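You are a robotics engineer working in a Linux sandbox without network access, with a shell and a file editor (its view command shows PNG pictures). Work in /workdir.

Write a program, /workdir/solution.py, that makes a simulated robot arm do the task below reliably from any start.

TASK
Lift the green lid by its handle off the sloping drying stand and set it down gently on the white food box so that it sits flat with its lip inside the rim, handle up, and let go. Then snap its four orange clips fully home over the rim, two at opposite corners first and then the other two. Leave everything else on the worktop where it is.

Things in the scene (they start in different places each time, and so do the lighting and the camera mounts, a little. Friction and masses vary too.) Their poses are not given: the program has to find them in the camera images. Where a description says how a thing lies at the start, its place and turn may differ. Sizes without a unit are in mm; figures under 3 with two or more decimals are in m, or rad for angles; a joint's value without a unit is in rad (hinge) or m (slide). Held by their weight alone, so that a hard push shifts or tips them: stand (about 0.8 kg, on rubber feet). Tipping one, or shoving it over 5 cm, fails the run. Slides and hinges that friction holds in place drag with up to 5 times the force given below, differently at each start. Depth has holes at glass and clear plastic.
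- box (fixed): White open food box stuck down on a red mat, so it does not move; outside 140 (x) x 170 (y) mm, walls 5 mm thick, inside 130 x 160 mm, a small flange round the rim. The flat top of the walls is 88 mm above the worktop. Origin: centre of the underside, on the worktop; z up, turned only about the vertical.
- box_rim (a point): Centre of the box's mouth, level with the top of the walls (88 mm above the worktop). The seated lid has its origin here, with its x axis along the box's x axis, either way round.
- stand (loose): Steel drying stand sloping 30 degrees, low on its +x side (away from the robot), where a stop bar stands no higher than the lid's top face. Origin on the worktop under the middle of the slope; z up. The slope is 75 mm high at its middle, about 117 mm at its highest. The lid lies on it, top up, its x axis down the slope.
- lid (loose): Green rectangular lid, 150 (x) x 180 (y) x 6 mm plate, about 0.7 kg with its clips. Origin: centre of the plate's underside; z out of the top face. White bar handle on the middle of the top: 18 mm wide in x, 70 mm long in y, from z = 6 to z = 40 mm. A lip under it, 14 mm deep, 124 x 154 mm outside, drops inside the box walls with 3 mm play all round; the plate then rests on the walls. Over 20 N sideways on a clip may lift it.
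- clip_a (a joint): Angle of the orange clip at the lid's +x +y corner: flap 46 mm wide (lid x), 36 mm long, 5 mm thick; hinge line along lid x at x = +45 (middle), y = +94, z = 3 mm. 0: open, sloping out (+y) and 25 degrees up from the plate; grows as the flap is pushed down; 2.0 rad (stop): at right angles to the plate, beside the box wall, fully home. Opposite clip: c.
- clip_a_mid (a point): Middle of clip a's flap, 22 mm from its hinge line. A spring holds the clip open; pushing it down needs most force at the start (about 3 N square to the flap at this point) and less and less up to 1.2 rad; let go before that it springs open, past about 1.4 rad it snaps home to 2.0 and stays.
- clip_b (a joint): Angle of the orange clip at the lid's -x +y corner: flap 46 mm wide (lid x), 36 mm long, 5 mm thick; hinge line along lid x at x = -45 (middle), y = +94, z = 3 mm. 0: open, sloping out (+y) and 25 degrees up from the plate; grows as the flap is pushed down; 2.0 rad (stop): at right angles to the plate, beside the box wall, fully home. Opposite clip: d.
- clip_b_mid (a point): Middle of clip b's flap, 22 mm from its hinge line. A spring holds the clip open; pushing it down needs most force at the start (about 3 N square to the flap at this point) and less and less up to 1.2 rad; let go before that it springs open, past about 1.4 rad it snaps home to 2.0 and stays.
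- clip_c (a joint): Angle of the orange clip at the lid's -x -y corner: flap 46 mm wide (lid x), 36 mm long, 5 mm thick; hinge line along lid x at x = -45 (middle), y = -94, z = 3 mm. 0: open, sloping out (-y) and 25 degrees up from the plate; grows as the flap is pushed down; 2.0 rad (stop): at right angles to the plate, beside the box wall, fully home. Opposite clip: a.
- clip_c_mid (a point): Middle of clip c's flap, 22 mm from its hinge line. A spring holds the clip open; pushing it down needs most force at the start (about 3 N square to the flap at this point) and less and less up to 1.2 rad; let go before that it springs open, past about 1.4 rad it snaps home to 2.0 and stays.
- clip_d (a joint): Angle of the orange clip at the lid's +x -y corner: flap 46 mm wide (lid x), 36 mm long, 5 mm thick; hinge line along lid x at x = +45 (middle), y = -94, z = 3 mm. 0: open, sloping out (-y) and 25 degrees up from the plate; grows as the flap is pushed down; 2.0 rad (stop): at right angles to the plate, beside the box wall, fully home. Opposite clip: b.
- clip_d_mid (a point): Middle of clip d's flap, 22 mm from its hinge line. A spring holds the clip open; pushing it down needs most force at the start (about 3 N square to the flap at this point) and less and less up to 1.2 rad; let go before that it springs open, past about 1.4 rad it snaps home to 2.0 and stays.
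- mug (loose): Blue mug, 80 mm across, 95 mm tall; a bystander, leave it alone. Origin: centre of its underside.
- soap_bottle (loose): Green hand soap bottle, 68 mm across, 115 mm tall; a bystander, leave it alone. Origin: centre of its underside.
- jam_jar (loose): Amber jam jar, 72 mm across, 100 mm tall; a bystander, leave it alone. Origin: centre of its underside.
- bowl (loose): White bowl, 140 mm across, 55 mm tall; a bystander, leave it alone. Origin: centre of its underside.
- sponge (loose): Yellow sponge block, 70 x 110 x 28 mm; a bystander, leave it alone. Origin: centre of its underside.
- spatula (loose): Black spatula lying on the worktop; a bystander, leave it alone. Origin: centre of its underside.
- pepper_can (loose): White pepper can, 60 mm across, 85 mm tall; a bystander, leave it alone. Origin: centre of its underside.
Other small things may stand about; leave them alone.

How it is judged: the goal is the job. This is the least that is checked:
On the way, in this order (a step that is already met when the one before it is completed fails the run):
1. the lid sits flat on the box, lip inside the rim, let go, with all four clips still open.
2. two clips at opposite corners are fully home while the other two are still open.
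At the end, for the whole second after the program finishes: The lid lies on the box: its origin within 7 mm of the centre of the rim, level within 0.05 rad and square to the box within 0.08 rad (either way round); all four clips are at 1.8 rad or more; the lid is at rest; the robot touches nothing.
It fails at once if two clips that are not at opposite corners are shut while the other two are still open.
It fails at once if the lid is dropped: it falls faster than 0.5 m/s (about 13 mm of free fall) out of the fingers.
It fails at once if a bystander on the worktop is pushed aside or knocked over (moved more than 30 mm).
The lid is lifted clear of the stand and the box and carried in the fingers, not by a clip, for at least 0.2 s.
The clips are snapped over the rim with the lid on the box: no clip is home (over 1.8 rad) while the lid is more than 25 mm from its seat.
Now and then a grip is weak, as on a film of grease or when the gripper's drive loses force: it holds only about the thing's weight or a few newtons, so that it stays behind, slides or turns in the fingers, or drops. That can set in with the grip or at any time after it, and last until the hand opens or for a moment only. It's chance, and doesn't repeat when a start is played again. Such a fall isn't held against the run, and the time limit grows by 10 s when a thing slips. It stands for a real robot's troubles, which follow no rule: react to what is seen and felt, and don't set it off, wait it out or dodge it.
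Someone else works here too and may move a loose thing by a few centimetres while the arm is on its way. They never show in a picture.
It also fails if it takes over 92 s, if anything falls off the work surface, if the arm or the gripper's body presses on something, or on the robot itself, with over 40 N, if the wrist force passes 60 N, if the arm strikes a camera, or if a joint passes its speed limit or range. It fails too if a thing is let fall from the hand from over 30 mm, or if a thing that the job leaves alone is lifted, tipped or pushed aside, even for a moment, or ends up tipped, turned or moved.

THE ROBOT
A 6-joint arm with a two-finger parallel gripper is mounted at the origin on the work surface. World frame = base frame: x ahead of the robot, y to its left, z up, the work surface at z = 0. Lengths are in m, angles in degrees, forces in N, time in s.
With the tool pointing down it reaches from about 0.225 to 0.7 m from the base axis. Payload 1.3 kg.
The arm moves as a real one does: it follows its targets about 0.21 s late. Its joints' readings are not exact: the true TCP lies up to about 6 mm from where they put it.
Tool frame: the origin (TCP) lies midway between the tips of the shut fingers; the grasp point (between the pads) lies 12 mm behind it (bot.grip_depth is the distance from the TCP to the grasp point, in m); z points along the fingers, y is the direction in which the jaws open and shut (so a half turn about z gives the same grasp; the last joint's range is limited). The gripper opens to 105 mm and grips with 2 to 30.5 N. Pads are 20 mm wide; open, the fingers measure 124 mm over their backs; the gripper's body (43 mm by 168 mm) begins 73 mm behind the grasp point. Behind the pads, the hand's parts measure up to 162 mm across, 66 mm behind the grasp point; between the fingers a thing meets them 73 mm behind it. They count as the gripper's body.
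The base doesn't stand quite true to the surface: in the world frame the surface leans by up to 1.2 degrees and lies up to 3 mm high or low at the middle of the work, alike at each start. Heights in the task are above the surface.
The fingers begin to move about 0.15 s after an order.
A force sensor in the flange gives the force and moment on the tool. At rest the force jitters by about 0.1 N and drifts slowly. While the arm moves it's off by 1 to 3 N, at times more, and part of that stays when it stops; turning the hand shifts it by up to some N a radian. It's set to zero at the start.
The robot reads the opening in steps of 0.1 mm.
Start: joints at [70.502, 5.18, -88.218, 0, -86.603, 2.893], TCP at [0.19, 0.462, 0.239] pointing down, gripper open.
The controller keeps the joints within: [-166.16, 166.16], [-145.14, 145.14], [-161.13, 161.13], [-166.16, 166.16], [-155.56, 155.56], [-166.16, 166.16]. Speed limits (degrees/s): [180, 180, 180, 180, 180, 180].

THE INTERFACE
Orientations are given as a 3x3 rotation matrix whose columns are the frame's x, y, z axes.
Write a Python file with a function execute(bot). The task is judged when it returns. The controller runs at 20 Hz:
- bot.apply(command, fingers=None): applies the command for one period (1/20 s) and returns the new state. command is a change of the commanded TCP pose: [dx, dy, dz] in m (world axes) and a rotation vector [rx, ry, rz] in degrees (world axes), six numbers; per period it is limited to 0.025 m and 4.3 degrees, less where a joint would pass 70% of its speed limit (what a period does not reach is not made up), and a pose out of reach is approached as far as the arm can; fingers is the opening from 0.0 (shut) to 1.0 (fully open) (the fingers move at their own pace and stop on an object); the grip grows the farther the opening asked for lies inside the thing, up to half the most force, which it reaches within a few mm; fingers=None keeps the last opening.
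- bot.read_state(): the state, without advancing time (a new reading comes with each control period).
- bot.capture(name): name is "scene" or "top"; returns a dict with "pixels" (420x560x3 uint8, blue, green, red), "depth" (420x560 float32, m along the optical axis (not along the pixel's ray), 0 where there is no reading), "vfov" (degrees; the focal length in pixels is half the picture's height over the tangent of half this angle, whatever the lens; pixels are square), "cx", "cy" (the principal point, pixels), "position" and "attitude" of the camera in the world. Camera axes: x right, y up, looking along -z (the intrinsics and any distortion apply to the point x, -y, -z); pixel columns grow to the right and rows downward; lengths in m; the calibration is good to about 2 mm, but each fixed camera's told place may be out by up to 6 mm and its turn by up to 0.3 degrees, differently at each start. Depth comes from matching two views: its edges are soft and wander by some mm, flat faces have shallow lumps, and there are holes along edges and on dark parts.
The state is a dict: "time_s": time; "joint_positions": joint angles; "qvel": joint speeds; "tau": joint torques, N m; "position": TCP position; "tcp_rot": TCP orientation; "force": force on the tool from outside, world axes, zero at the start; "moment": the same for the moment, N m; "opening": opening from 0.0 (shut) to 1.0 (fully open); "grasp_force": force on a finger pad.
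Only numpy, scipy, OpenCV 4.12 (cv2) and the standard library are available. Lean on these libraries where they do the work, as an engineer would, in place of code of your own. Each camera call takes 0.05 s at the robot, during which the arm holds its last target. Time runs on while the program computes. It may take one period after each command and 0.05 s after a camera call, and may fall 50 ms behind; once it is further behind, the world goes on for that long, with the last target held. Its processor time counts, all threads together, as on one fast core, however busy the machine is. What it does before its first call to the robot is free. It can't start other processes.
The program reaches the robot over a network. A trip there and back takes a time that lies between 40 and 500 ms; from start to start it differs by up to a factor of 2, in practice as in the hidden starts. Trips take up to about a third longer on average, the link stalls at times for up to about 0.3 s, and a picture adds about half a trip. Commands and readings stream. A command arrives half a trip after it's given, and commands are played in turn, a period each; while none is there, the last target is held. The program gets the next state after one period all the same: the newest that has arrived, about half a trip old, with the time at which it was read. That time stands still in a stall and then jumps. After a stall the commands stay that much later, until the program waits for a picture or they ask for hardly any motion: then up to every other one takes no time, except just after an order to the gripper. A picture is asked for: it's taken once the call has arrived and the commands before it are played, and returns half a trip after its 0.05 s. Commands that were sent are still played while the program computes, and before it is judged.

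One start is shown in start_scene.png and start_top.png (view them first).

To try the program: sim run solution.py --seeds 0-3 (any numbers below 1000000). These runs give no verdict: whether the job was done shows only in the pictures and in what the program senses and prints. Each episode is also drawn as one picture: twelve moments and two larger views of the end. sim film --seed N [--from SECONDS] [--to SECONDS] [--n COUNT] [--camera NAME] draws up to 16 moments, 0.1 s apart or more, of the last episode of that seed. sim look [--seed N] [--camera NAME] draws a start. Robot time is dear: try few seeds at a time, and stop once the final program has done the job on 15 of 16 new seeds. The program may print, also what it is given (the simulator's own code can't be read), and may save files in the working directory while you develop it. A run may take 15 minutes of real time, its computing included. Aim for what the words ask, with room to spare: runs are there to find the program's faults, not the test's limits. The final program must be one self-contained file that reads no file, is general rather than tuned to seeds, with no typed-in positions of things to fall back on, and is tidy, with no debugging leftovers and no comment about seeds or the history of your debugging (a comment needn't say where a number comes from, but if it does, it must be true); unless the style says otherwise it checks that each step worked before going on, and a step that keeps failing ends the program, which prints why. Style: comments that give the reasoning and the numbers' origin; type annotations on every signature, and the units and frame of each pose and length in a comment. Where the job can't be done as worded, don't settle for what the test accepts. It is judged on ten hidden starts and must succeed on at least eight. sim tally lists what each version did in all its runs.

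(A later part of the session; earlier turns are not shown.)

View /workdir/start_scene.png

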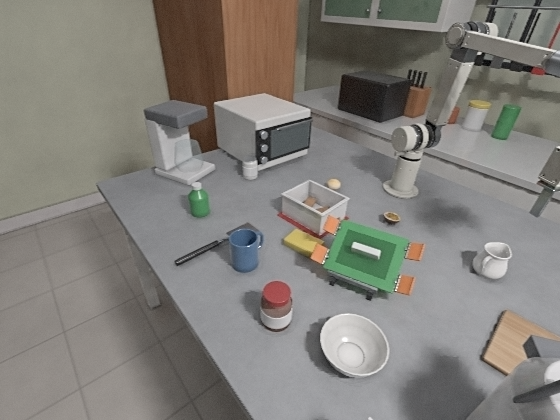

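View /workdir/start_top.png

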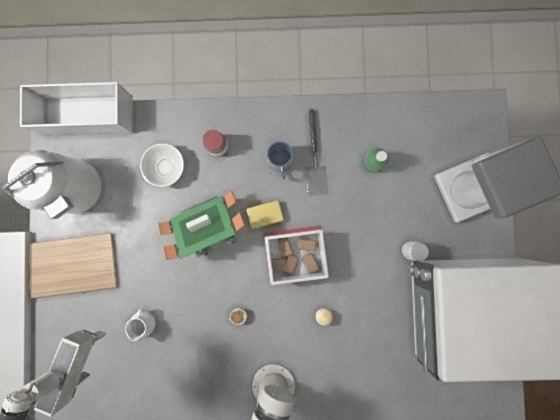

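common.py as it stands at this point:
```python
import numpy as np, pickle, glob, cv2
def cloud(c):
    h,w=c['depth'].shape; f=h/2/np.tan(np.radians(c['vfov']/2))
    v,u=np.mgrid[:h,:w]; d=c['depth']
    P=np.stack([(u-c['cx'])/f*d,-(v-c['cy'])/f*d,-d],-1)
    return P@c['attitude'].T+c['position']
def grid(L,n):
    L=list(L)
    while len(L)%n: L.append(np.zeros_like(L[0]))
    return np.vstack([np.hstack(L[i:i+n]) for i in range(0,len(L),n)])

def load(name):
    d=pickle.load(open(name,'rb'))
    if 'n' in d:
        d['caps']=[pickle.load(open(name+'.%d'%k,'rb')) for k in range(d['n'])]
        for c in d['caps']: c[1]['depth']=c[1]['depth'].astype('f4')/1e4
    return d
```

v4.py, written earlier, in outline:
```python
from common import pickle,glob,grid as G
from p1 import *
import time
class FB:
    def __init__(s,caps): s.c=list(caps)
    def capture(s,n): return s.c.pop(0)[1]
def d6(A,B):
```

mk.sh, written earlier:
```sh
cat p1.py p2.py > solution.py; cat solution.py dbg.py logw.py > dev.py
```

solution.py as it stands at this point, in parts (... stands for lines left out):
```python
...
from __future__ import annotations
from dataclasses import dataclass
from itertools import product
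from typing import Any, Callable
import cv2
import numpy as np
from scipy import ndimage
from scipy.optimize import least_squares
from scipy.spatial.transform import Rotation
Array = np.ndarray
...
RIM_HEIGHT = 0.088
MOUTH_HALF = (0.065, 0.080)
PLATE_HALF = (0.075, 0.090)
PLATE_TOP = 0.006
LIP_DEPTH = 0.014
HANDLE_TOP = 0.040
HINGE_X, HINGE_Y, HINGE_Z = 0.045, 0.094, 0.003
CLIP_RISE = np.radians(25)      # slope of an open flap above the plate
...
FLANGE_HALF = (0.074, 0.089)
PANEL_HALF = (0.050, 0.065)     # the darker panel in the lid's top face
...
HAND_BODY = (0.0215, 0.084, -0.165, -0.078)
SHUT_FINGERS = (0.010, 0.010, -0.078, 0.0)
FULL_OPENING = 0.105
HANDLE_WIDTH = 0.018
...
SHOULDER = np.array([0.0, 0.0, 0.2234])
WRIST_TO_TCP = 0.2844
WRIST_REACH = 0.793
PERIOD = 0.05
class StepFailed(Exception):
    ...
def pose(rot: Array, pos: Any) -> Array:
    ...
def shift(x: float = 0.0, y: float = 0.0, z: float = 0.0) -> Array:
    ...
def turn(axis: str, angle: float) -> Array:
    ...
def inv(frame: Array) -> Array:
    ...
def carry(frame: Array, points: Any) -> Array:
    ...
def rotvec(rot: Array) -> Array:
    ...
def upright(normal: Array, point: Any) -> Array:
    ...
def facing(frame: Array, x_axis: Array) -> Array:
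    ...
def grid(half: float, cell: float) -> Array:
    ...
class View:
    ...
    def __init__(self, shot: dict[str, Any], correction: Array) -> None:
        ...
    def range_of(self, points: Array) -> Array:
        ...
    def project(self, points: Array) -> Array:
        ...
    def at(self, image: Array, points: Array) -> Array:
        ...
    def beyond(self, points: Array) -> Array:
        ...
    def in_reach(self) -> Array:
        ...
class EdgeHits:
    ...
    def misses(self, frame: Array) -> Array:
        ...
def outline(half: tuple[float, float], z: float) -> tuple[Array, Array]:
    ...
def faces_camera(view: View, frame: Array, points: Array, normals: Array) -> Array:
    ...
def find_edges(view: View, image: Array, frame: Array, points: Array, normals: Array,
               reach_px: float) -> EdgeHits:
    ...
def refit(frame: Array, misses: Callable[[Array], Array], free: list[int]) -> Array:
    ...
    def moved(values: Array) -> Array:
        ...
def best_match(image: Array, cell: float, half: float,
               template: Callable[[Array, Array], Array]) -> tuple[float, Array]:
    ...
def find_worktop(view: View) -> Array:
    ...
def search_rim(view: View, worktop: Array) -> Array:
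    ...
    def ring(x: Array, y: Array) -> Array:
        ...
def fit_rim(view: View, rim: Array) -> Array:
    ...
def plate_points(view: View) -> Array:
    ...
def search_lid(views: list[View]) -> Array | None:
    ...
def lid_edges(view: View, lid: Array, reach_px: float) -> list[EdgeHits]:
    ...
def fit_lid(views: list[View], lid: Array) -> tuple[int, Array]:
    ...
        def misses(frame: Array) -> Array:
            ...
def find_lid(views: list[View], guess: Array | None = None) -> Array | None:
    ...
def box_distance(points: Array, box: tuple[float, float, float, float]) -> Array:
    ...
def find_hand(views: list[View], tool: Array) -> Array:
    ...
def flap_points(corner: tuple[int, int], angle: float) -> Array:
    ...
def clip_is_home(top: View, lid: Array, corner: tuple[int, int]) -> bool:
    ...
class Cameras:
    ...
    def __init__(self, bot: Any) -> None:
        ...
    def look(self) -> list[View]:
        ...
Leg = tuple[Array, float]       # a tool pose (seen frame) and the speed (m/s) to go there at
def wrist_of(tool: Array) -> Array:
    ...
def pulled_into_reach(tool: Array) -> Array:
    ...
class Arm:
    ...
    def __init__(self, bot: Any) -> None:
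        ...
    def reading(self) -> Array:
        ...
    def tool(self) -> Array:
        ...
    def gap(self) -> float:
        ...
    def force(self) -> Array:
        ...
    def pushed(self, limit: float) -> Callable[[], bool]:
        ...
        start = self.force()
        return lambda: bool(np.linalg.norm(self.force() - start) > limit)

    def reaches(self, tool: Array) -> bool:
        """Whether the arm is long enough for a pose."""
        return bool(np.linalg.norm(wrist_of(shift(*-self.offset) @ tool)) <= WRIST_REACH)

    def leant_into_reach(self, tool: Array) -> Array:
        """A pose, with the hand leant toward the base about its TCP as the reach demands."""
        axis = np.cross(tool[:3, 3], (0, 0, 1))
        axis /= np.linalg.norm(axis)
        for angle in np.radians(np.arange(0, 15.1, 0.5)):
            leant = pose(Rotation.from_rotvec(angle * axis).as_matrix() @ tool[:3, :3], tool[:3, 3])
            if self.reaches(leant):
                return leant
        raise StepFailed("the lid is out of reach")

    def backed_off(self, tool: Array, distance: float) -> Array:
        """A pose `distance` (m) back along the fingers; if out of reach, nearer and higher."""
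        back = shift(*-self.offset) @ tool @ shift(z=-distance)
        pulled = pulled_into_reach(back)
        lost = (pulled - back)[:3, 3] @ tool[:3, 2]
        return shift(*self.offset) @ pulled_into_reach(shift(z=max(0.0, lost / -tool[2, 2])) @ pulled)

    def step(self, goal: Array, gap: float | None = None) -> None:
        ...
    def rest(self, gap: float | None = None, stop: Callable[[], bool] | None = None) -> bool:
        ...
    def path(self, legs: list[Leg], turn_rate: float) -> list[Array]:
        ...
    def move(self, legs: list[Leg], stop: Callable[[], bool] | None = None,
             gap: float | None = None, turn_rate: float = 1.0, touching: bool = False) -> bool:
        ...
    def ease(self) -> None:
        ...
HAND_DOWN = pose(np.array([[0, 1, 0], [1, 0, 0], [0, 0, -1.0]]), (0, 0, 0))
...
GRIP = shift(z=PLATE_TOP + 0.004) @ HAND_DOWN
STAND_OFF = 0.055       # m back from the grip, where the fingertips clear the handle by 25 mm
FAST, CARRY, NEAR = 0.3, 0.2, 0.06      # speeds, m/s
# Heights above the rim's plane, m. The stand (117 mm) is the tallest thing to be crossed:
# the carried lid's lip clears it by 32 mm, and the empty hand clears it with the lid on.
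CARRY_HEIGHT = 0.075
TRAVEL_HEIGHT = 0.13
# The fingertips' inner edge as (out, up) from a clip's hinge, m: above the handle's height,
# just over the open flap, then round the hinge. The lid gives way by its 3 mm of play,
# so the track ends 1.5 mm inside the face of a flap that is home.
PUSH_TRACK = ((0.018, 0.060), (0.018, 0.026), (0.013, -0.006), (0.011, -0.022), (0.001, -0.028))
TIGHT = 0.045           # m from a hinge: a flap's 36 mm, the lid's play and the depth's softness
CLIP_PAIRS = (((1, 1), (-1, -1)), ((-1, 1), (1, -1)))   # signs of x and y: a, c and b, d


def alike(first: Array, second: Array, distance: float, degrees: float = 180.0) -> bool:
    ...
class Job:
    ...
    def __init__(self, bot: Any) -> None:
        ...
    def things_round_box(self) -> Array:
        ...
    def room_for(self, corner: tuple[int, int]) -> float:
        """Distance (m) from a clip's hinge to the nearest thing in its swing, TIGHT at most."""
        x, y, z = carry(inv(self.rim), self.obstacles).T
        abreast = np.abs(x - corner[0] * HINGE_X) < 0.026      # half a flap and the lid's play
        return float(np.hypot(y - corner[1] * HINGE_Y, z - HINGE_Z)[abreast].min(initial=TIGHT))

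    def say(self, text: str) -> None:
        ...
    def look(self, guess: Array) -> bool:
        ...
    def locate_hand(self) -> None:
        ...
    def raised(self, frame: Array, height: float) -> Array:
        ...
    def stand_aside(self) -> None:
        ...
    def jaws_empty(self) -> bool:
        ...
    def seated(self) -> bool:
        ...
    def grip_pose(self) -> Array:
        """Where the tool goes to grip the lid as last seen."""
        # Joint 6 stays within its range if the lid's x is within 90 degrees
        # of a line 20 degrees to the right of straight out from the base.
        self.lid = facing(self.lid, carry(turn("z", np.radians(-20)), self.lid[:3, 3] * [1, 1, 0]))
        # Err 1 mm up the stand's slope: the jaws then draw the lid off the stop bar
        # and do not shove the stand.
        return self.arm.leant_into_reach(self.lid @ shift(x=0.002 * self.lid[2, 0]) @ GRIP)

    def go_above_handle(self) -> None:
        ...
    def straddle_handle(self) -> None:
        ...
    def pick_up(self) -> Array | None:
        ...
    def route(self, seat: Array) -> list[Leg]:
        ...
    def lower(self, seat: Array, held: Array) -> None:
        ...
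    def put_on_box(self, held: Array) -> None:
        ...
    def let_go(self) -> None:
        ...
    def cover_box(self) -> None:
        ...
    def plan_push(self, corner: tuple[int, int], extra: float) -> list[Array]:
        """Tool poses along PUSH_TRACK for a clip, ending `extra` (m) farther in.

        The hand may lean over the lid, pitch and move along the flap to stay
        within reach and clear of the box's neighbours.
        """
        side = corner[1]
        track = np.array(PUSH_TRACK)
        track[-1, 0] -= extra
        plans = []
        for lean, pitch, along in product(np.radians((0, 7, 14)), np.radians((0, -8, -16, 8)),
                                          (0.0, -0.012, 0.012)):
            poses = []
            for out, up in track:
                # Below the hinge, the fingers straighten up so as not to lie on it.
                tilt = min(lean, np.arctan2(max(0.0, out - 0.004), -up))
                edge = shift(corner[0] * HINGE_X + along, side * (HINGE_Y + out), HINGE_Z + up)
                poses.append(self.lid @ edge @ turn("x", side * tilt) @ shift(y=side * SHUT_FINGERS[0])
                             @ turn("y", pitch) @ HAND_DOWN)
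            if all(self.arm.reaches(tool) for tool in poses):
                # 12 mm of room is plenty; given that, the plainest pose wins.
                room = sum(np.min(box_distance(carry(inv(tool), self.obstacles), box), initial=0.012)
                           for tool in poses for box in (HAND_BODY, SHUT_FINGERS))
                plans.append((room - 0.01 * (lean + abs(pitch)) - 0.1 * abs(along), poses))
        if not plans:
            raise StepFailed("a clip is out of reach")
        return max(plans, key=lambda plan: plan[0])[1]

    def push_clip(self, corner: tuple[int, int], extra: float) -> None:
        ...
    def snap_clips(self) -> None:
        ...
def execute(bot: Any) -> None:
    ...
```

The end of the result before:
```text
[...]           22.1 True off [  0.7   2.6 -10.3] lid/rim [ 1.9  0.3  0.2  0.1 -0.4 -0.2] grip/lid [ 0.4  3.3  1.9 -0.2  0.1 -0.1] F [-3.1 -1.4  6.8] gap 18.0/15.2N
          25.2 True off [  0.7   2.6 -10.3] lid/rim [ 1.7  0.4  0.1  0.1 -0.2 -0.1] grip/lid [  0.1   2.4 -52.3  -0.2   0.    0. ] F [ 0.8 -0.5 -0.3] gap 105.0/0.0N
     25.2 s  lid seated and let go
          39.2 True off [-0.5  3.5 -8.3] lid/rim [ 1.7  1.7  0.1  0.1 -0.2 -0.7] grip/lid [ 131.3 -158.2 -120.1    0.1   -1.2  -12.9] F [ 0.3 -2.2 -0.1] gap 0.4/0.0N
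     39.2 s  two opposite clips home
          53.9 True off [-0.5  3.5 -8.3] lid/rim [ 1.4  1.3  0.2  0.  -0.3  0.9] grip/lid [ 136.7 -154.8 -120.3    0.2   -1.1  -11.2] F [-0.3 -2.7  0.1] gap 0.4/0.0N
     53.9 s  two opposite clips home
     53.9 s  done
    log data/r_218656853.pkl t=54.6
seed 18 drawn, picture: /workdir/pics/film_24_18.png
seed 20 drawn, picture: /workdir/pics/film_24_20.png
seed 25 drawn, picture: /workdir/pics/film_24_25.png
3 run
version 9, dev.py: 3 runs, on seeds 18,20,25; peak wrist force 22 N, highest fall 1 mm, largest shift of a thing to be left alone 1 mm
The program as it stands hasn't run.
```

```bash
cd /workdir; python - <<'E'
s=open('p2.py').read()
a=s.index("    def leant_into_reach"); b=s.index("    def backed_off")
s=s[:a]+s[b:]
s=s.replace("""        return self.arm.leant_into_reach(self.lid @ shift(x=0.002 * self.lid[2, 0]) @ GRIP)
""","""        square = self.lid @ shift(x=0.002 * self.lid[2, 0]) @ GRIP
        # Far out, the hand has to lean toward the base; the pads square the lid up as it lifts.
        axis = np.cross(square[:3, 3], (0, 0, 1))
        axis /= np.linalg.norm(axis)
        for angle in np.radians(np.arange(0, 15.1, 0.5)):
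            grip = pose(Rotation.from_rotvec(angle * axis).as_matrix() @ square[:3, :3], square[:3, 3])
            # Leaning dips one open finger, whose back is 62 mm out, toward the plate.
            grip = grip @ shift(z=-0.062 * abs(grip[:3, 1] @ self.lid[:3, 2]))
            if self.arm.reaches(grip):
                return grip
        raise StepFailed("the lid is out of reach")
""")
s=s.replace("poses.append(self.lid @ edge","poses.append(self.rim @ edge")
s=s.replace("""# The fingertips' inner edge as (out, up) from a clip's hinge, m: above the handle's height,
# just over the open flap, then round the hinge. The lid gives way by its 3 mm of play,
# so the track ends 1.5 mm inside the face of a flap that is home.""","""# The fingertips' inner edge as (out, up) from a clip's hinge on a centred lid, m: above the
# handle's height, just over the open flap, then round the hinge. The push slides the lid
# away by its 3 mm of play, so the track ends 1.5 mm off the face of a flap that is home.""")
s=s.replace("""        abreast = np.abs(x - corner[0] * HINGE_X) < 0.026      # half a flap and the lid's play
        return float(np.hypot(y - corner[1] * HINGE_Y, z - HINGE_Z)[abreast].min(initial=TIGHT))""",
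"""        out, up = corner[1] * y - HINGE_Y, z - HINGE_Z
        # 26 mm is half a flap's width and the lid's play.
        swing = (np.abs(x - corner[0] * HINGE_X) < 0.026) & (np.arctan2(up, out) < CLIP_RISE)
        return float(np.hypot(out, up)[swing].min(initial=TIGHT))""")
open('p2.py','w').write(s)
E
sh mk.sh; python - <<'E'
from common import load,glob
from dev import *
from v4 import FB
class B(FB):
    def read_state(s): return dict(tcp_rot=np.eye(3),position=np.zeros(3))
for f in sorted(glob.glob('data/h_*.pkl'))+['data/r_218681290.pkl']: Job(B(load(f)['caps']))
E
cat > inj.py <<'E'
# dev only: force the jaws open for a moment, WHEN seconds into the carry
_step=Arm.step; _pob=Job.put_on_box; _S={'n':None,'done':False}
def _p2(j,h):
    if not _S['done']: _S['n']=0;_S['done']=True
    return _pob(j,h)
def _s2(a,goal,gap=None):
    if _S['n'] is not None:
        _S['n']+=1;k=_S['n']-int(WHEN*20)
        if 0<=k<8: gap=.022
        elif k==8: gap=0.;_S['n']=None
    _step(a,goal,gap)
Arm.step=_s2;Job.put_on_box=_p2
E
(cat solution.py dbg.py; echo WHEN=2.3; cat inj.py logw.py) > dev2.py; sim run dev2.py --seeds 1
```

```text
      box [ 435.39 -311.57   75.38] lid [473.53  87.7   81.53] room [((-1, -1), 30), ((1, 1), 45), ((1, -1), 35), ((-1, 1), 45)]
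      box [640.86 266.45  88.83] lid [482.89 -74.92  81.68] room [((1, 1), 45), ((-1, -1), 45), ((-1, 1), 45), ((1, -1), 45)]
      box [ 413.71 -272.44   86.42] lid [574.17  47.7   90.21] room [((1, 1), 45), ((-1, -1), 45), ((-1, 1), 45), ((1, -1), 45)]
      box [ 610.24 -286.69   80.53] lid [543.74 180.58  88.  ] room [((1, -1), 34), ((-1, 1), 45), ((-1, -1), 35), ((1, 1), 45)]
      box [ 512.41 -132.22   88.01] lid [563.37 113.88  90.19] room [((1, 1), 45), ((-1, -1), 45), ((-1, 1), 45), ((1, -1), 45)]
      box [ 435.43 -311.51   75.51] lid [473.56  87.7   81.6 ] room [((-1, -1), 30), ((1, 1), 45), ((1, -1), 35), ((-1, 1), 45)]
seed 1: ran (76.3 s, 4.0 s of it while the program computed)
  peaks (forces smoothed over 0.04 s; joint_speed as a share of its limit): {'wrist_N': 8.13, 'joint_speed': 0.35}
  printed:
          box [580.6 165.2  87.7] lid [ 453.7 -270.3   77. ] room [((1, 1), 45), ((-1, -1), 45), ((-1, 1), 45), ((1, -1), 45)]
          6.0 True off [0. 0. 0.] lid/rim [-157.3 -425.6   -1.5    6.8   29.5  -24.9] grip/lid [ -0.5  -1.5 -55.   -0.    0.5   0.1] F [ 0.9 -0.1 -2.4] gap 105.0/0.0N
          8.8 True off [-0.9  4.3 -6.7] lid/rim [-157.5 -425.8   -1.9    6.9   29.3  -24.9] grip/lid [ 0.3 -1.1 -0.4  0.2 -0.2  0.1] F [ 1.5 -0.3 -2.3] gap 105.0/0.0N
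          11.8 True off [-2.1  4.5 -6.7] lid/rim [-150.2 -430.3   16.     6.7   30.   -24.7] grip/lid [ 0.3 -0.7  0.8 -0.4  0.3  0.3] F [  1.3  -0.3 -11. ] gap 18.0/15.2N
     11.8 s  lid lifted
          17.3 True off [-2.1  4.5 -6.7] lid/rim [ -44.6 -236.8  -67.9   -0.5    4.9   23.2] grip/lid [  41.4  -24.  -148.2   -6.     0.3   23.2] F [1.6 2.6 0.1] gap 0.4/0.0N
     17.3 s  the lid slipped out of the fingers
          20.6 True off [-2.1  4.5 -6.7] lid/rim [ -44.6 -236.8  -68.    -0.4    4.9   23.3] grip/lid [  42.5  -29.2 -203.    -6.     0.1   23.3] F [ 1.9  1.8 -0.7] gap 105.0/0.0N
          24.0 True off [-0.2  3.9 -6.6] lid/rim [ -44.6 -236.9  -67.9   -0.5    4.9   23.4] grip/lid [ -0.2  -0.  -55.6  -0.1   0.1   0.1] F [ 3.   4.5 -0.1] gap 105.0/0.0N
          26.9 True off [-1.1  5.  -7. ] lid/rim [ -44.8 -236.5  -67.9   -0.4    4.9   23.3] grip/lid [-0.3 -0.1  0.2  0.  -0.1 -0.2] F [2.8 4.1 0.5] gap 105.0/0.0N
          30.1 True off [-0.9  4.1 -6.8] lid/rim [ -44.  -236.7  -48.2   -0.3    4.9   23.5] grip/lid [-0.9  0.2  0.1  0.1 -0.2  0.2] F [ 2.1  4.1 -8.3] gap 18.0/15.2N
     30.1 s  lid lifted
          35.1 True off [-0.9  4.1 -6.8] lid/rim [-2.9 -0.4 41.1 -0.2  0.5 -0.4] grip/lid [-0.2  3.3  0.5 -0.5  0.1 -0.2] F [ 2.   2.1 -6.6] gap 18.0/15.2N
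          37.3 True off [-0.9  4.1 -6.8] lid/rim [-0.1  0.3 19.8  0.1  0.1  0. ] grip/lid [-0.2  3.3  0.4 -0.5 -0.1 -0.2] F [ 1.7  2.2 -7.1] gap 18.0/15.2N
          41.0 True off [-0.9  4.1 -6.8] lid/rim [ 1.1 -0.4 -0.   0.2  0.1 -0.1] grip/lid [-0.2  3.4  0.8 -0.9 -0.2 -0.3] F [-2.5  1.4  5.7] gap 18.0/15.3N
          44.3 True off [-0.9  4.1 -6.8] lid/rim [ 1.  -0.5 -0.2  0.2 -0.1  0.1] grip/lid [ -0.4   2.5 -53.   -0.5  -0.2  -0. ] F [ 1.5  1.8 -0.2] gap 105.0/0.0N
     44.3 s  lid seated and let go
          58.8 True off [-1.8  5.  -5.4] lid/rim [ 2.   2.6 -0.2  0.1 -0.2 -0.2] grip/lid [ 127.2 -259.6 -120.7    0.2   -1.3    3.9] F [ 2.3  1.5 -0. ] gap 0.4/0.0N
     58.8 s  two opposite clips home
          73.4 True off [-1.8  5.  -5.4] lid/rim [ 1.3  2.  -0.2  0.2 -0.1  0.8] grip/lid [ 133.8 -258.  -120.2    0.1   -1.3    4.9] F [2.  1.4 0.4] gap 0.4/0.0N
     73.4 s  two opposite clips home
     73.4 s  done
    log data/r_218810173.pkl t=74.2
seed 1 drawn, picture: /workdir/pics/film_25_1.png
1 run
```

View /workdir/pics/film_25_1.png

```bash
cd /workdir; (cat solution.py dbg.py; echo WHEN=1.2; cat inj.py logw.py) > dev2.py; sim run dev2.py --seeds 2; (cat solution.py dbg.py; echo WHEN=3.0; cat inj.py logw.py) > dev3.py; sim run dev3.py --seeds 3; sim tally | tail -4
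```

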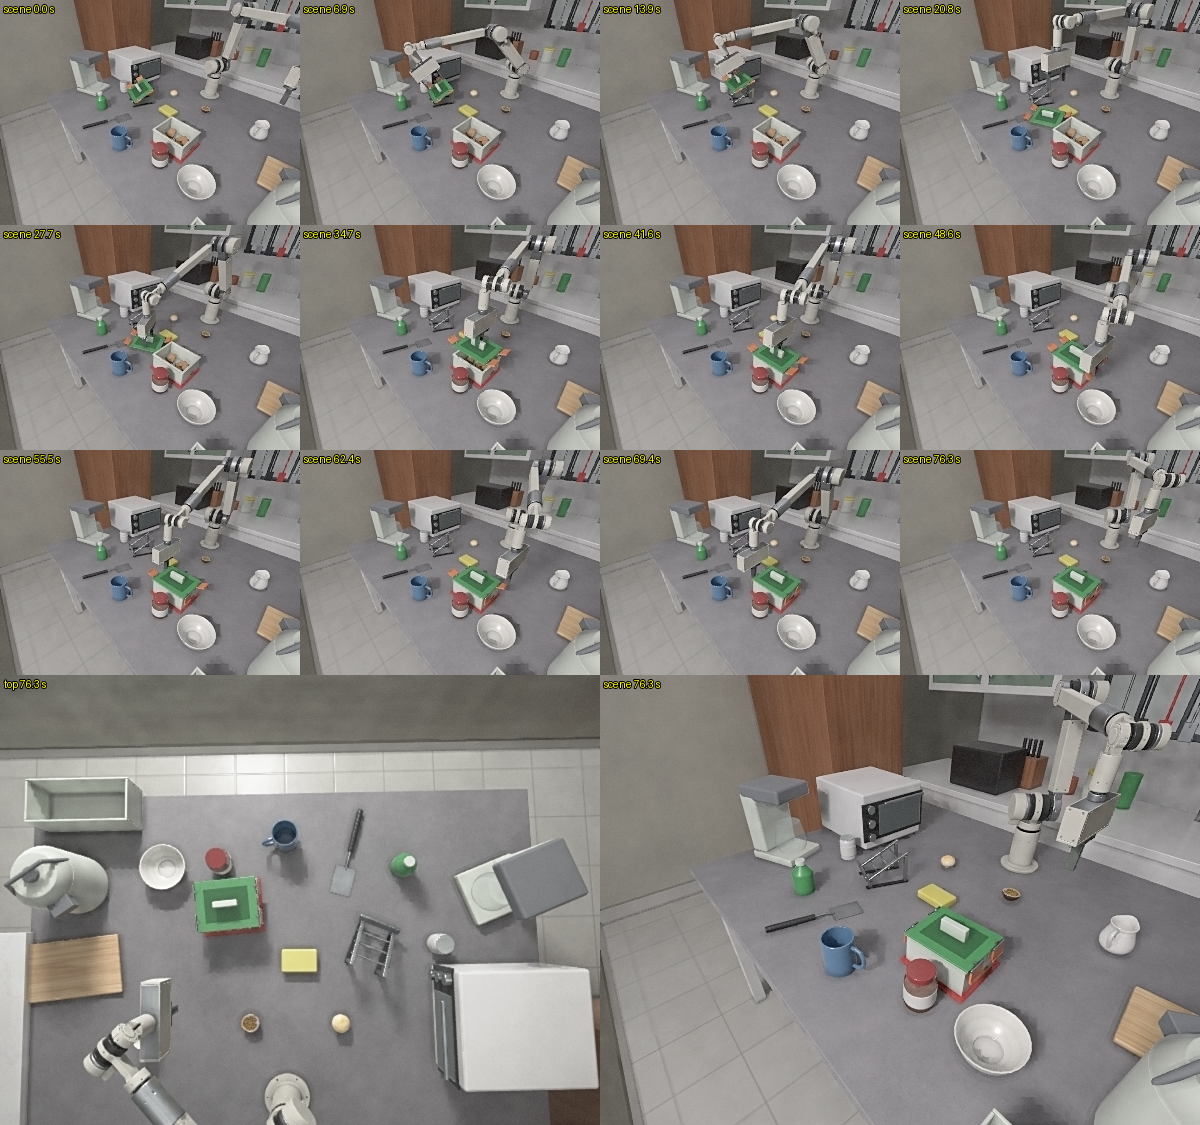

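```text
seed 2: ran (68.57 s, 3.87 s of it while the program computed)
  peaks (forces smoothed over 0.04 s; joint_speed as a share of its limit): {'wrist_N': 9.91, 'joint_speed': 0.6}
  printed:
          box [510.6 -75.1  85.7] lid [555.1 287.3  91.5] room [((1, 1), 45), ((-1, -1), 45), ((-1, 1), 45), ((1, -1), 45)]
          4.4 True off [0. 0. 0.] lid/rim [-29.7 363.9  -1.2  -5.9  29.7  21.9] grip/lid [ -3.  -22.9 -54.3  -0.2  -0.1  -0.2] F [0.9 0.8 0. ] gap 105.0/0.0N
          7.3 True off [ 0.4  5.4 -2.6] lid/rim [-29.7 364.2  -0.7  -5.9  29.6  21.5] grip/lid [-0.4 -0.7  0.7  0.1 -0.1 -0.4] F [-0.1  0.9 -0.5] gap 105.0/0.0N
          10.1 True off [-0.4  5.  -2. ] lid/rim [-21.7 367.   16.9  -5.7  29.9  21.9] grip/lid [-0.2 -0.2  0.5 -0.1 -0.2  0.1] F [  0.    1.  -10.6] gap 18.0/15.2N
     10.1 s  lid lifted
          13.9 True off [-0.4  5.  -2. ] lid/rim [ 77.6 388.3 -41.7   7.4  19.6  44.6] grip/lid [  60.4 -131.5  -79.4  -19.1   -7.3   44.2] F [ 0.9 -0.4 -0.5] gap 0.4/0.0N
     13.9 s  the lid slipped out of the fingers
          16.9 True off [-0.4  5.  -2. ] lid/rim [ 77.6 388.3 -41.7   7.6  19.6  44.4] grip/lid [  73.8 -144.9 -131.   -19.1   -7.5   44. ] F [-0.2 -0.2 -0.5] gap 105.0/0.0N
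          20.1 True off [ 1.4  3.2 -2.9] lid/rim [ 77.8 388.5 -41.6   7.6  19.7  44.3] grip/lid [  7.4 -28.8 -58.7  -5.5  -1.2  -0.7] F [ 0.1  1.5 -0.7] gap 105.0/0.0N
          23.1 True off [ 1.9  3.4 -2.4] lid/rim [ 77.8 388.4 -41.6   7.5  19.6  44.2] grip/lid [ 0.3 -0.7 -5.  -5.2 -1.  -1.3] F [-0.   1.4  0.4] gap 105.0/0.0N
          26.0 True off [ 1.8  3.4 -2.5] lid/rim [ 77.4 383.9 -24.1   8.8  14.4  45.6] grip/lid [ 0.8  0.4 -5.2 -0.1 -0.1  0.4] F [ 0.1  1.9 -9.7] gap 18.0/15.2N
     26.0 s  lid lifted
          32.0 True off [ 1.8  3.4 -2.5] lid/rim [-0.1 -0.1 39.5  0.   0.3  0. ] grip/lid [ 1.   0.7 -6.4 -0.5 -0.1  0.4] F [-0.3  0.5 -8.7] gap 18.0/15.2N
          36.0 True off [ 1.8  3.4 -2.5] lid/rim [ 0.8 -0.  -0.   0.3  0.1 -0.2] grip/lid [ 1.1  1.  -5.9 -0.8 -0.4  0.2] F [-4.3  0.5  5.3] gap 18.0/15.3N
          39.0 True off [ 1.8  3.4 -2.5] lid/rim [ 0.8  0.3  0.2  0.1 -0.1  0. ] grip/lid [  0.8  -0.2 -59.2  -0.4  -0.3   0.4] F [ 0.3  0.6 -0.3] gap 105.0/0.0N
     39.0 s  lid seated and let go
          52.3 True off [ 1.1  3.1 -3.9] lid/rim [ 2.4  1.5  0.1  0.1  0.1 -0.4] grip/lid [ 170.2 -152.1 -119.    -0.2   -1.3  -12.1] F [1.  0.4 0.2] gap 0.4/0.0N
     52.3 s  two opposite clips home
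          66.1 True off [ 1.1  3.1 -3.9] lid/rim [ 2.8  1.7 -0.2 -0.   0.2  0.5] grip/lid [ 173.  -150.2 -119.5   -0.3   -1.1  -11.1] F [ 0.5  0.6 -0.7] gap 0.4/0.0N
     66.1 s  two opposite clips home
     66.1 s  done
    log data/r_218889144.pkl t=66.8
seed 2 drawn, picture: /workdir/pics/film_26_2.png
1 run
seed 3: ran (71.84 s, 3.95 s of it while the program computed)
  peaks (forces smoothed over 0.04 s; joint_speed as a share of its limit): {'wrist_N': 10.38, 'joint_speed': 0.39}
  printed:
          box [573.9 120.7  88.9] lid [ 508.3 -206.6   84. ] room [((1, 1), 45), ((-1, -1), 45), ((-1, 1), 45), ((1, -1), 45)]
          5.7 True off [0. 0. 0.] lid/rim [ -79.  -324.4   -0.1    7.8   29.6  -28.9] grip/lid [ -0.1  -1.3 -55.3  -0.2   0.2  -0.1] F [ 0.4 -0.3 -0.4] gap 105.0/0.0N
          8.3 True off [-0.3  0.9 -1.2] lid/rim [ -78.9 -324.4   -0.1    7.7   29.4  -28.9] grip/lid [-0.1 -0.9 -0.   0.3  0.  -0. ] F [ 0.  -0.6 -0.8] gap 105.0/0.0N
          11.1 True off [-0.5  1.2 -1.7] lid/rim [ -70.5 -329.1   17.     8.    30.   -29. ] grip/lid [ 0.1 -0.8  0.6 -0.4 -0.1 -0.1] F [ -0.   -0.1 -10.4] gap 18.0/15.2N
     11.1 s  lid lifted
          16.8 True off [-0.5  1.2 -1.7] lid/rim [ -43.2 -146.7  -29.9   34.9   -2.4   -7.2] grip/lid [179.9  23.8   8.1   1.8 -34.9  -7.5] F [-1.2  0.  -1.3] gap 0.4/0.0N
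     16.8 s  the lid slipped out of the fingers
          19.8 True off [-0.5  1.2 -1.7] lid/rim [ -43.4 -146.7  -29.9   34.8   -2.4   -6.9] grip/lid [211.1  24.4 -37.3   1.9 -34.8  -7.2] F [-0.3 -0.2 -1.1] gap 105.0/0.0N
          22.9 True off [ 0.7  1.5 -2.9] lid/rim [ -43.3 -147.   -29.5   34.2   -2.    -6.9] grip/lid [ -0.2  -0.4 -55.2  -0.5   0.6  -0.1] F [-0.1 -0.1  0.6] gap 105.0/0.0N
          25.6 True off [ 1.9  1.2 -1.9] lid/rim [ -43.2 -147.1  -29.2   34.    -2.6   -6.9] grip/lid [-0.3 -0.1  0.4  0.6  0.2  0.2] F [-0.5 -0.5  0.3] gap 105.0/0.0N
          28.5 True off [ 1.5  1.8 -2.3] lid/rim [ -45.  -157.4  -14.2   35.    -2.8   -7.2] grip/lid [ 0.2 -0.4 -0.1  0.9 -0.8  0. ] F [-0.   2.7 -9.6] gap 18.0/15.3N
     28.5 s  lid lifted
          32.8 True off [ 1.5  1.8 -2.3] lid/rim [-3.1  3.  38.9  8.4  0.8  0.4] grip/lid [-1.2  2.7 -2.2  0.  -9.2  0.5] F [-1.  -0.1 -8.7] gap 18.0/15.2N
          34.7 True off [ 1.5  1.8 -2.3] lid/rim [-0.5 -0.  19.6  0.  -0.  -0.2] grip/lid [-1.1  3.1 -2.5  0.  -9.2  0.3] F [-0.3  0.2 -9.7] gap 18.0/15.2N
          38.2 True off [ 1.5  1.8 -2.3] lid/rim [ 1.5  0.6  0.5  0.1 -0.3 -0.3] grip/lid [-1.5  2.9 -1.8  0.1 -9.4  0. ] F [-3.8 -1.   3. ] gap 18.0/15.2N
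          41.2 True off [ 1.5  1.8 -2.3] lid/rim [ 1.7  0.7  0.3  0.3 -0.4 -0.3] grip/lid [  7.7   1.9 -53.8   0.4  -9.8  -0.1] F [-0.4 -0.  -1.2] gap 105.0/0.0N
     41.2 s  lid seated and let go
          54.8 True off [-0.   1.1 -2.9] lid/rim [ 2.   1.   0.   0.1 -0.2 -0.9] grip/lid [ 140.2 -239.2 -120.6    0.2   -0.9    1.5] F [-0.2  0.   0.1] gap 0.4/0.0N
     54.8 s  two opposite clips home
          69.3 True off [-0.   1.1 -2.9] lid/rim [ 2.3  1.1  0.3 -0.1 -0.3  0.9] grip/lid [ 147.  -235.  -121.     0.3   -0.8    3.3] F [ 0.3 -0.5 -0.3] gap 0.4/0.0N
     69.3 s  two opposite clips home
     69.3 s  done
    log data/r_218955222.pkl t=70.0
seed 3 drawn, picture: /workdir/pics/film_27_3.png
1 run
version 10, dev2.py: 1 runs, on seeds 1; peak wrist force 8 N, highest fall 59 mm, largest shift of a thing to be left alone 3 mm
version 11, dev2.py: 1 runs, on seeds 2; peak wrist force 10 N, highest fall 24 mm, largest shift of a thing to be left alone 52 mm
version 12, dev3.py: 1 runs, on seeds 3; peak wrist force 10 N, highest fall 35 mm, largest shift of a thing to be left alone 19 mm
The program as it stands hasn't run.
```

```bash
cd /workdir; (cat solution.py dbg.py; cat <<'E'
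_i2=Job.__init__
def _i3(j,b):
    _i2(j,b); j.pairs=j.pairs[::-1]
Job.__init__=_i3
E
cat logw.py) > dev2.py; sim run dev2.py --seeds 25; sim tally | tail -2
```

```text
seed 25: ran (55.82 s, 3.33 s of it while the program computed)
  peaks (forces smoothed over 0.04 s; joint_speed as a share of its limit): {'wrist_N': 11.0, 'joint_speed': 0.33}
  printed:
          box [ 435.4 -311.6   75.4] lid [473.5  87.7  81.5] room [((-1, -1), 30), ((1, 1), 45), ((1, -1), 35), ((-1, 1), 45)]
          4.7 True off [0. 0. 0.] lid/rim [ 10.7 399.6  -0.7  -2.2  30.1   7.6] grip/lid [  1.4  -1.2 -56.1  -0.1   0.1   0.1] F [-0.6  0.3  1.4] gap 105.0/0.0N
          7.1 True off [ -5.1  -0.2 -10.1] lid/rim [ 11.1 398.9  -0.4  -2.4  30.1   7.8] grip/lid [ 0.7 -1.   0.4 -0.   0.2  0.1] F [-0.5  0.3  1.5] gap 105.0/0.0N
          9.8 True off [-6.7 -0.1 -8.9] lid/rim [ 19.  400.1  17.6  -2.2  30.2   7.8] grip/lid [ 1.1 -0.8  0.4 -0.1  0.   0.2] F [-1.  -0.1 -6.5] gap 18.0/15.2N
      9.8 s  lid lifted
          15.0 True off [-6.7 -0.1 -8.9] lid/rim [ 2.7  2.  39.6  0.2 -0.3 -0.4] grip/lid [-1.1 -3.1 -0.5  0.2 -0.2 -0.2] F [-0.6  0.5 -5.5] gap 18.0/15.2N
          16.8 True off [-6.7 -0.1 -8.9] lid/rim [-0.   0.  20.1 -0.2 -0.1  0.4] grip/lid [-1.1 -3.1 -0.4  0.3 -0.1  0.2] F [-0.8 -0.1 -5.6] gap 18.0/15.2N
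          20.2 True off [-6.7 -0.1 -8.9] lid/rim [ 0.7  1.9  0.8 -0.3 -0.1 -0.1] grip/lid [-1.1 -2.9  0.1  0.2  0.1  0.2] F [-4.1 -1.4  6.2] gap 18.0/15.2N
          23.1 True off [-6.7 -0.1 -8.9] lid/rim [ 0.6  2.1  0.6  0.1 -0.  -0.6] grip/lid [ -0.1  -3.1 -54.    0.3  -0.2  -0.4] F [-0.1  0.5 -0.1] gap 105.0/0.0N
     23.1 s  lid seated and let go
          plan (1, -1) [  57.7 -123.1   31.   -14.1    7.9   -0.4] [42.6 35.3 34.5 36.7 26.9 67.3 35.2 11.6  9.7 16.5]
          38.0 True off [-2.5 -0.1 -8.5] lid/rim [ 0.6 -3.   0.5 -0.  -0.1  0.8] grip/lid [ 241.6  -34.5 -119.2   -0.1   -0.9   -3.1] F [-0.8 -0.7  0.3] gap 0.4/0.0N
     38.0 s  two opposite clips home
          plan (-1, -1) [ -35.2 -118.2   30.9  -13.9    8.1   -1.8] [25.6 10.1  8.1 11.3 -3.9  9.   9.7 12.2 12.7 16.3]
          53.4 True off [-2.5 -0.1 -8.5] lid/rim [-0.4 -1.7  0.6 -0.1 -0.1 -1.8] grip/lid [ 235.1  -44.1 -119.7   -0.1   -0.8   -5.6] F [0.2 0.1 0.6] gap 0.4/0.0N
     53.4 s  two opposite clips home
     53.4 s  done
    log data/r_219021968.pkl t=54.0
seed 25 drawn, picture: /workdir/pics/film_28_25.png
1 run
version 13, dev2.py: 1 runs, on seeds 25; peak wrist force 11 N, highest fall 1 mm, largest shift of a thing to be left alone 0 mm
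The program as it stands hasn't run.
```

```bash
cd /workdir; python - <<'E'
from common import load,glob
from dev import *
from v4 import FB
class B(FB):
    def read_state(s): return dict(tcp_rot=np.eye(3),position=np.zeros(3))
for f in sorted(glob.glob('data/h_*.pkl'))[:4]+['data/r_218681290.pkl','data/r_219021968.pkl']:
    j=Job(B(load(f)['caps']));x,y,z=carry(inv(j.rim),j.obstacles).T
    for c in((1,-1),(-1,-1)):
        out,up=c[1]*y-HINGE_Y,z-HINGE_Z;m=(abs(x-c[0]*HINGE_X)<.026)&(np.arctan2(up,out)<CLIP_RISE)&(np.hypot(out,up)<.045)
        r=np.hypot(out,up)[m];o=np.argsort(r);print(c,m.sum(),r[o][:12]*1e3,up[m][o][:12]*1e3)
E
```

```text
      box [ 435.39 -311.57   75.38] lid [473.53  87.7   81.53] room [((-1, -1), 30), ((1, 1), 45), ((1, -1), 35), ((-1, 1), 45)]
(1, -1) 55 [34.62 34.72 36.14 36.53 36.99 37.31 37.37 37.49 37.68 37.76 37.85 37.86] [ -8.05  -8.47 -15.31 -15.67 -12.47 -12.86  -8.    -7.6   -8.46  -2.14 -13.5  -13.33]
(-1, -1) 40 [29.92 30.39 30.59 30.77 31.15 31.39 31.46 31.56 31.58 31.71 31.96 32.46] [ -7.29  -8.01 -12.79  -2.56  -3.15  -9.6    7.63 -14.39  -4.58  -4.58   4.25 -15.43]
      box [640.86 266.45  88.83] lid [482.89 -74.92  81.68] room [((1, 1), 45), ((-1, -1), 45), ((-1, 1), 45), ((1, -1), 45)]
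(1, -1) 0 [] []
(-1, -1) 0 [] []
      box [ 413.71 -272.44   86.42] lid [574.17  47.7   90.21] room [((1, 1), 45), ((-1, -1), 45), ((-1, 1), 45), ((1, -1), 45)]
(1, -1) 0 [] []
(-1, -1) 0 [] []
      box [ 610.24 -286.69   80.53] lid [543.74 180.58  88.  ] room [((1, -1), 34), ((-1, 1), 45), ((-1, -1), 35), ((1, 1), 45)]
(1, -1) 15 [34.09 37.25 37.67 37.69 38.38 39.07 39.19 39.65 39.96 40.59 43.82 44.28] [-11.79 -20.16 -12.86 -17.89 -14.86 -23.04 -25.51 -11.23 -12.75  -7.27  -6.38 -26.87]
(-1, -1) 11 [34.85 36.9  38.21 40.08 40.95 41.2  41.9  43.78 43.87 43.98 44.03] [-10.33  -8.63 -22.74 -17.54 -10.59 -23.28 -16.05 -14.45 -21.98 -18.31  -9.63]
      box [ 435.43 -311.51   75.51] lid [473.56  87.7   81.6 ] room [((-1, -1), 30), ((1, 1), 45), ((1, -1), 35), ((-1, 1), 45)]
(1, -1) 53 [34.69 34.81 36.25 36.64 37.08 37.39 37.42 37.53 37.75 37.81 37.92 37.93] [ -8.25  -8.7  -15.51 -15.87 -12.66 -13.04  -8.16  -7.75  -8.64  -2.35 -13.46  -2.31]
(-1, -1) 40 [30.   30.45 30.69 30.81 31.18 31.44 31.46 31.65 31.66 31.76 31.97 32.58] [ -7.49  -8.18 -12.98  -2.74  -3.3    7.46  -9.77  -4.79 -14.56  -4.74   4.05 -15.63]
      box [ 435.43 -311.51   75.51] lid [473.56  87.7   81.6 ] room [((-1, -1), 30), ((1, 1), 45), ((1, -1), 35), ((-1, 1), 45)]
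(1, -1) 53 [34.69 34.81 36.25 36.64 37.08 37.39 37.42 37.53 37.75 37.81 37.92 37.93] [ -8.25  -8.7  -15.51 -15.87 -12.66 -13.04  -8.16  -7.75  -8.64  -2.35 -13.46  -2.31]
(-1, -1) 40 [30.   30.45 30.69 30.81 31.18 31.44 31.46 31.65 31.66 31.76 31.97 32.58] [ -7.49  -8.18 -12.98  -2.74  -3.3    7.46  -9.77  -4.79 -14.56  -4.74   4.05 -15.63]
```

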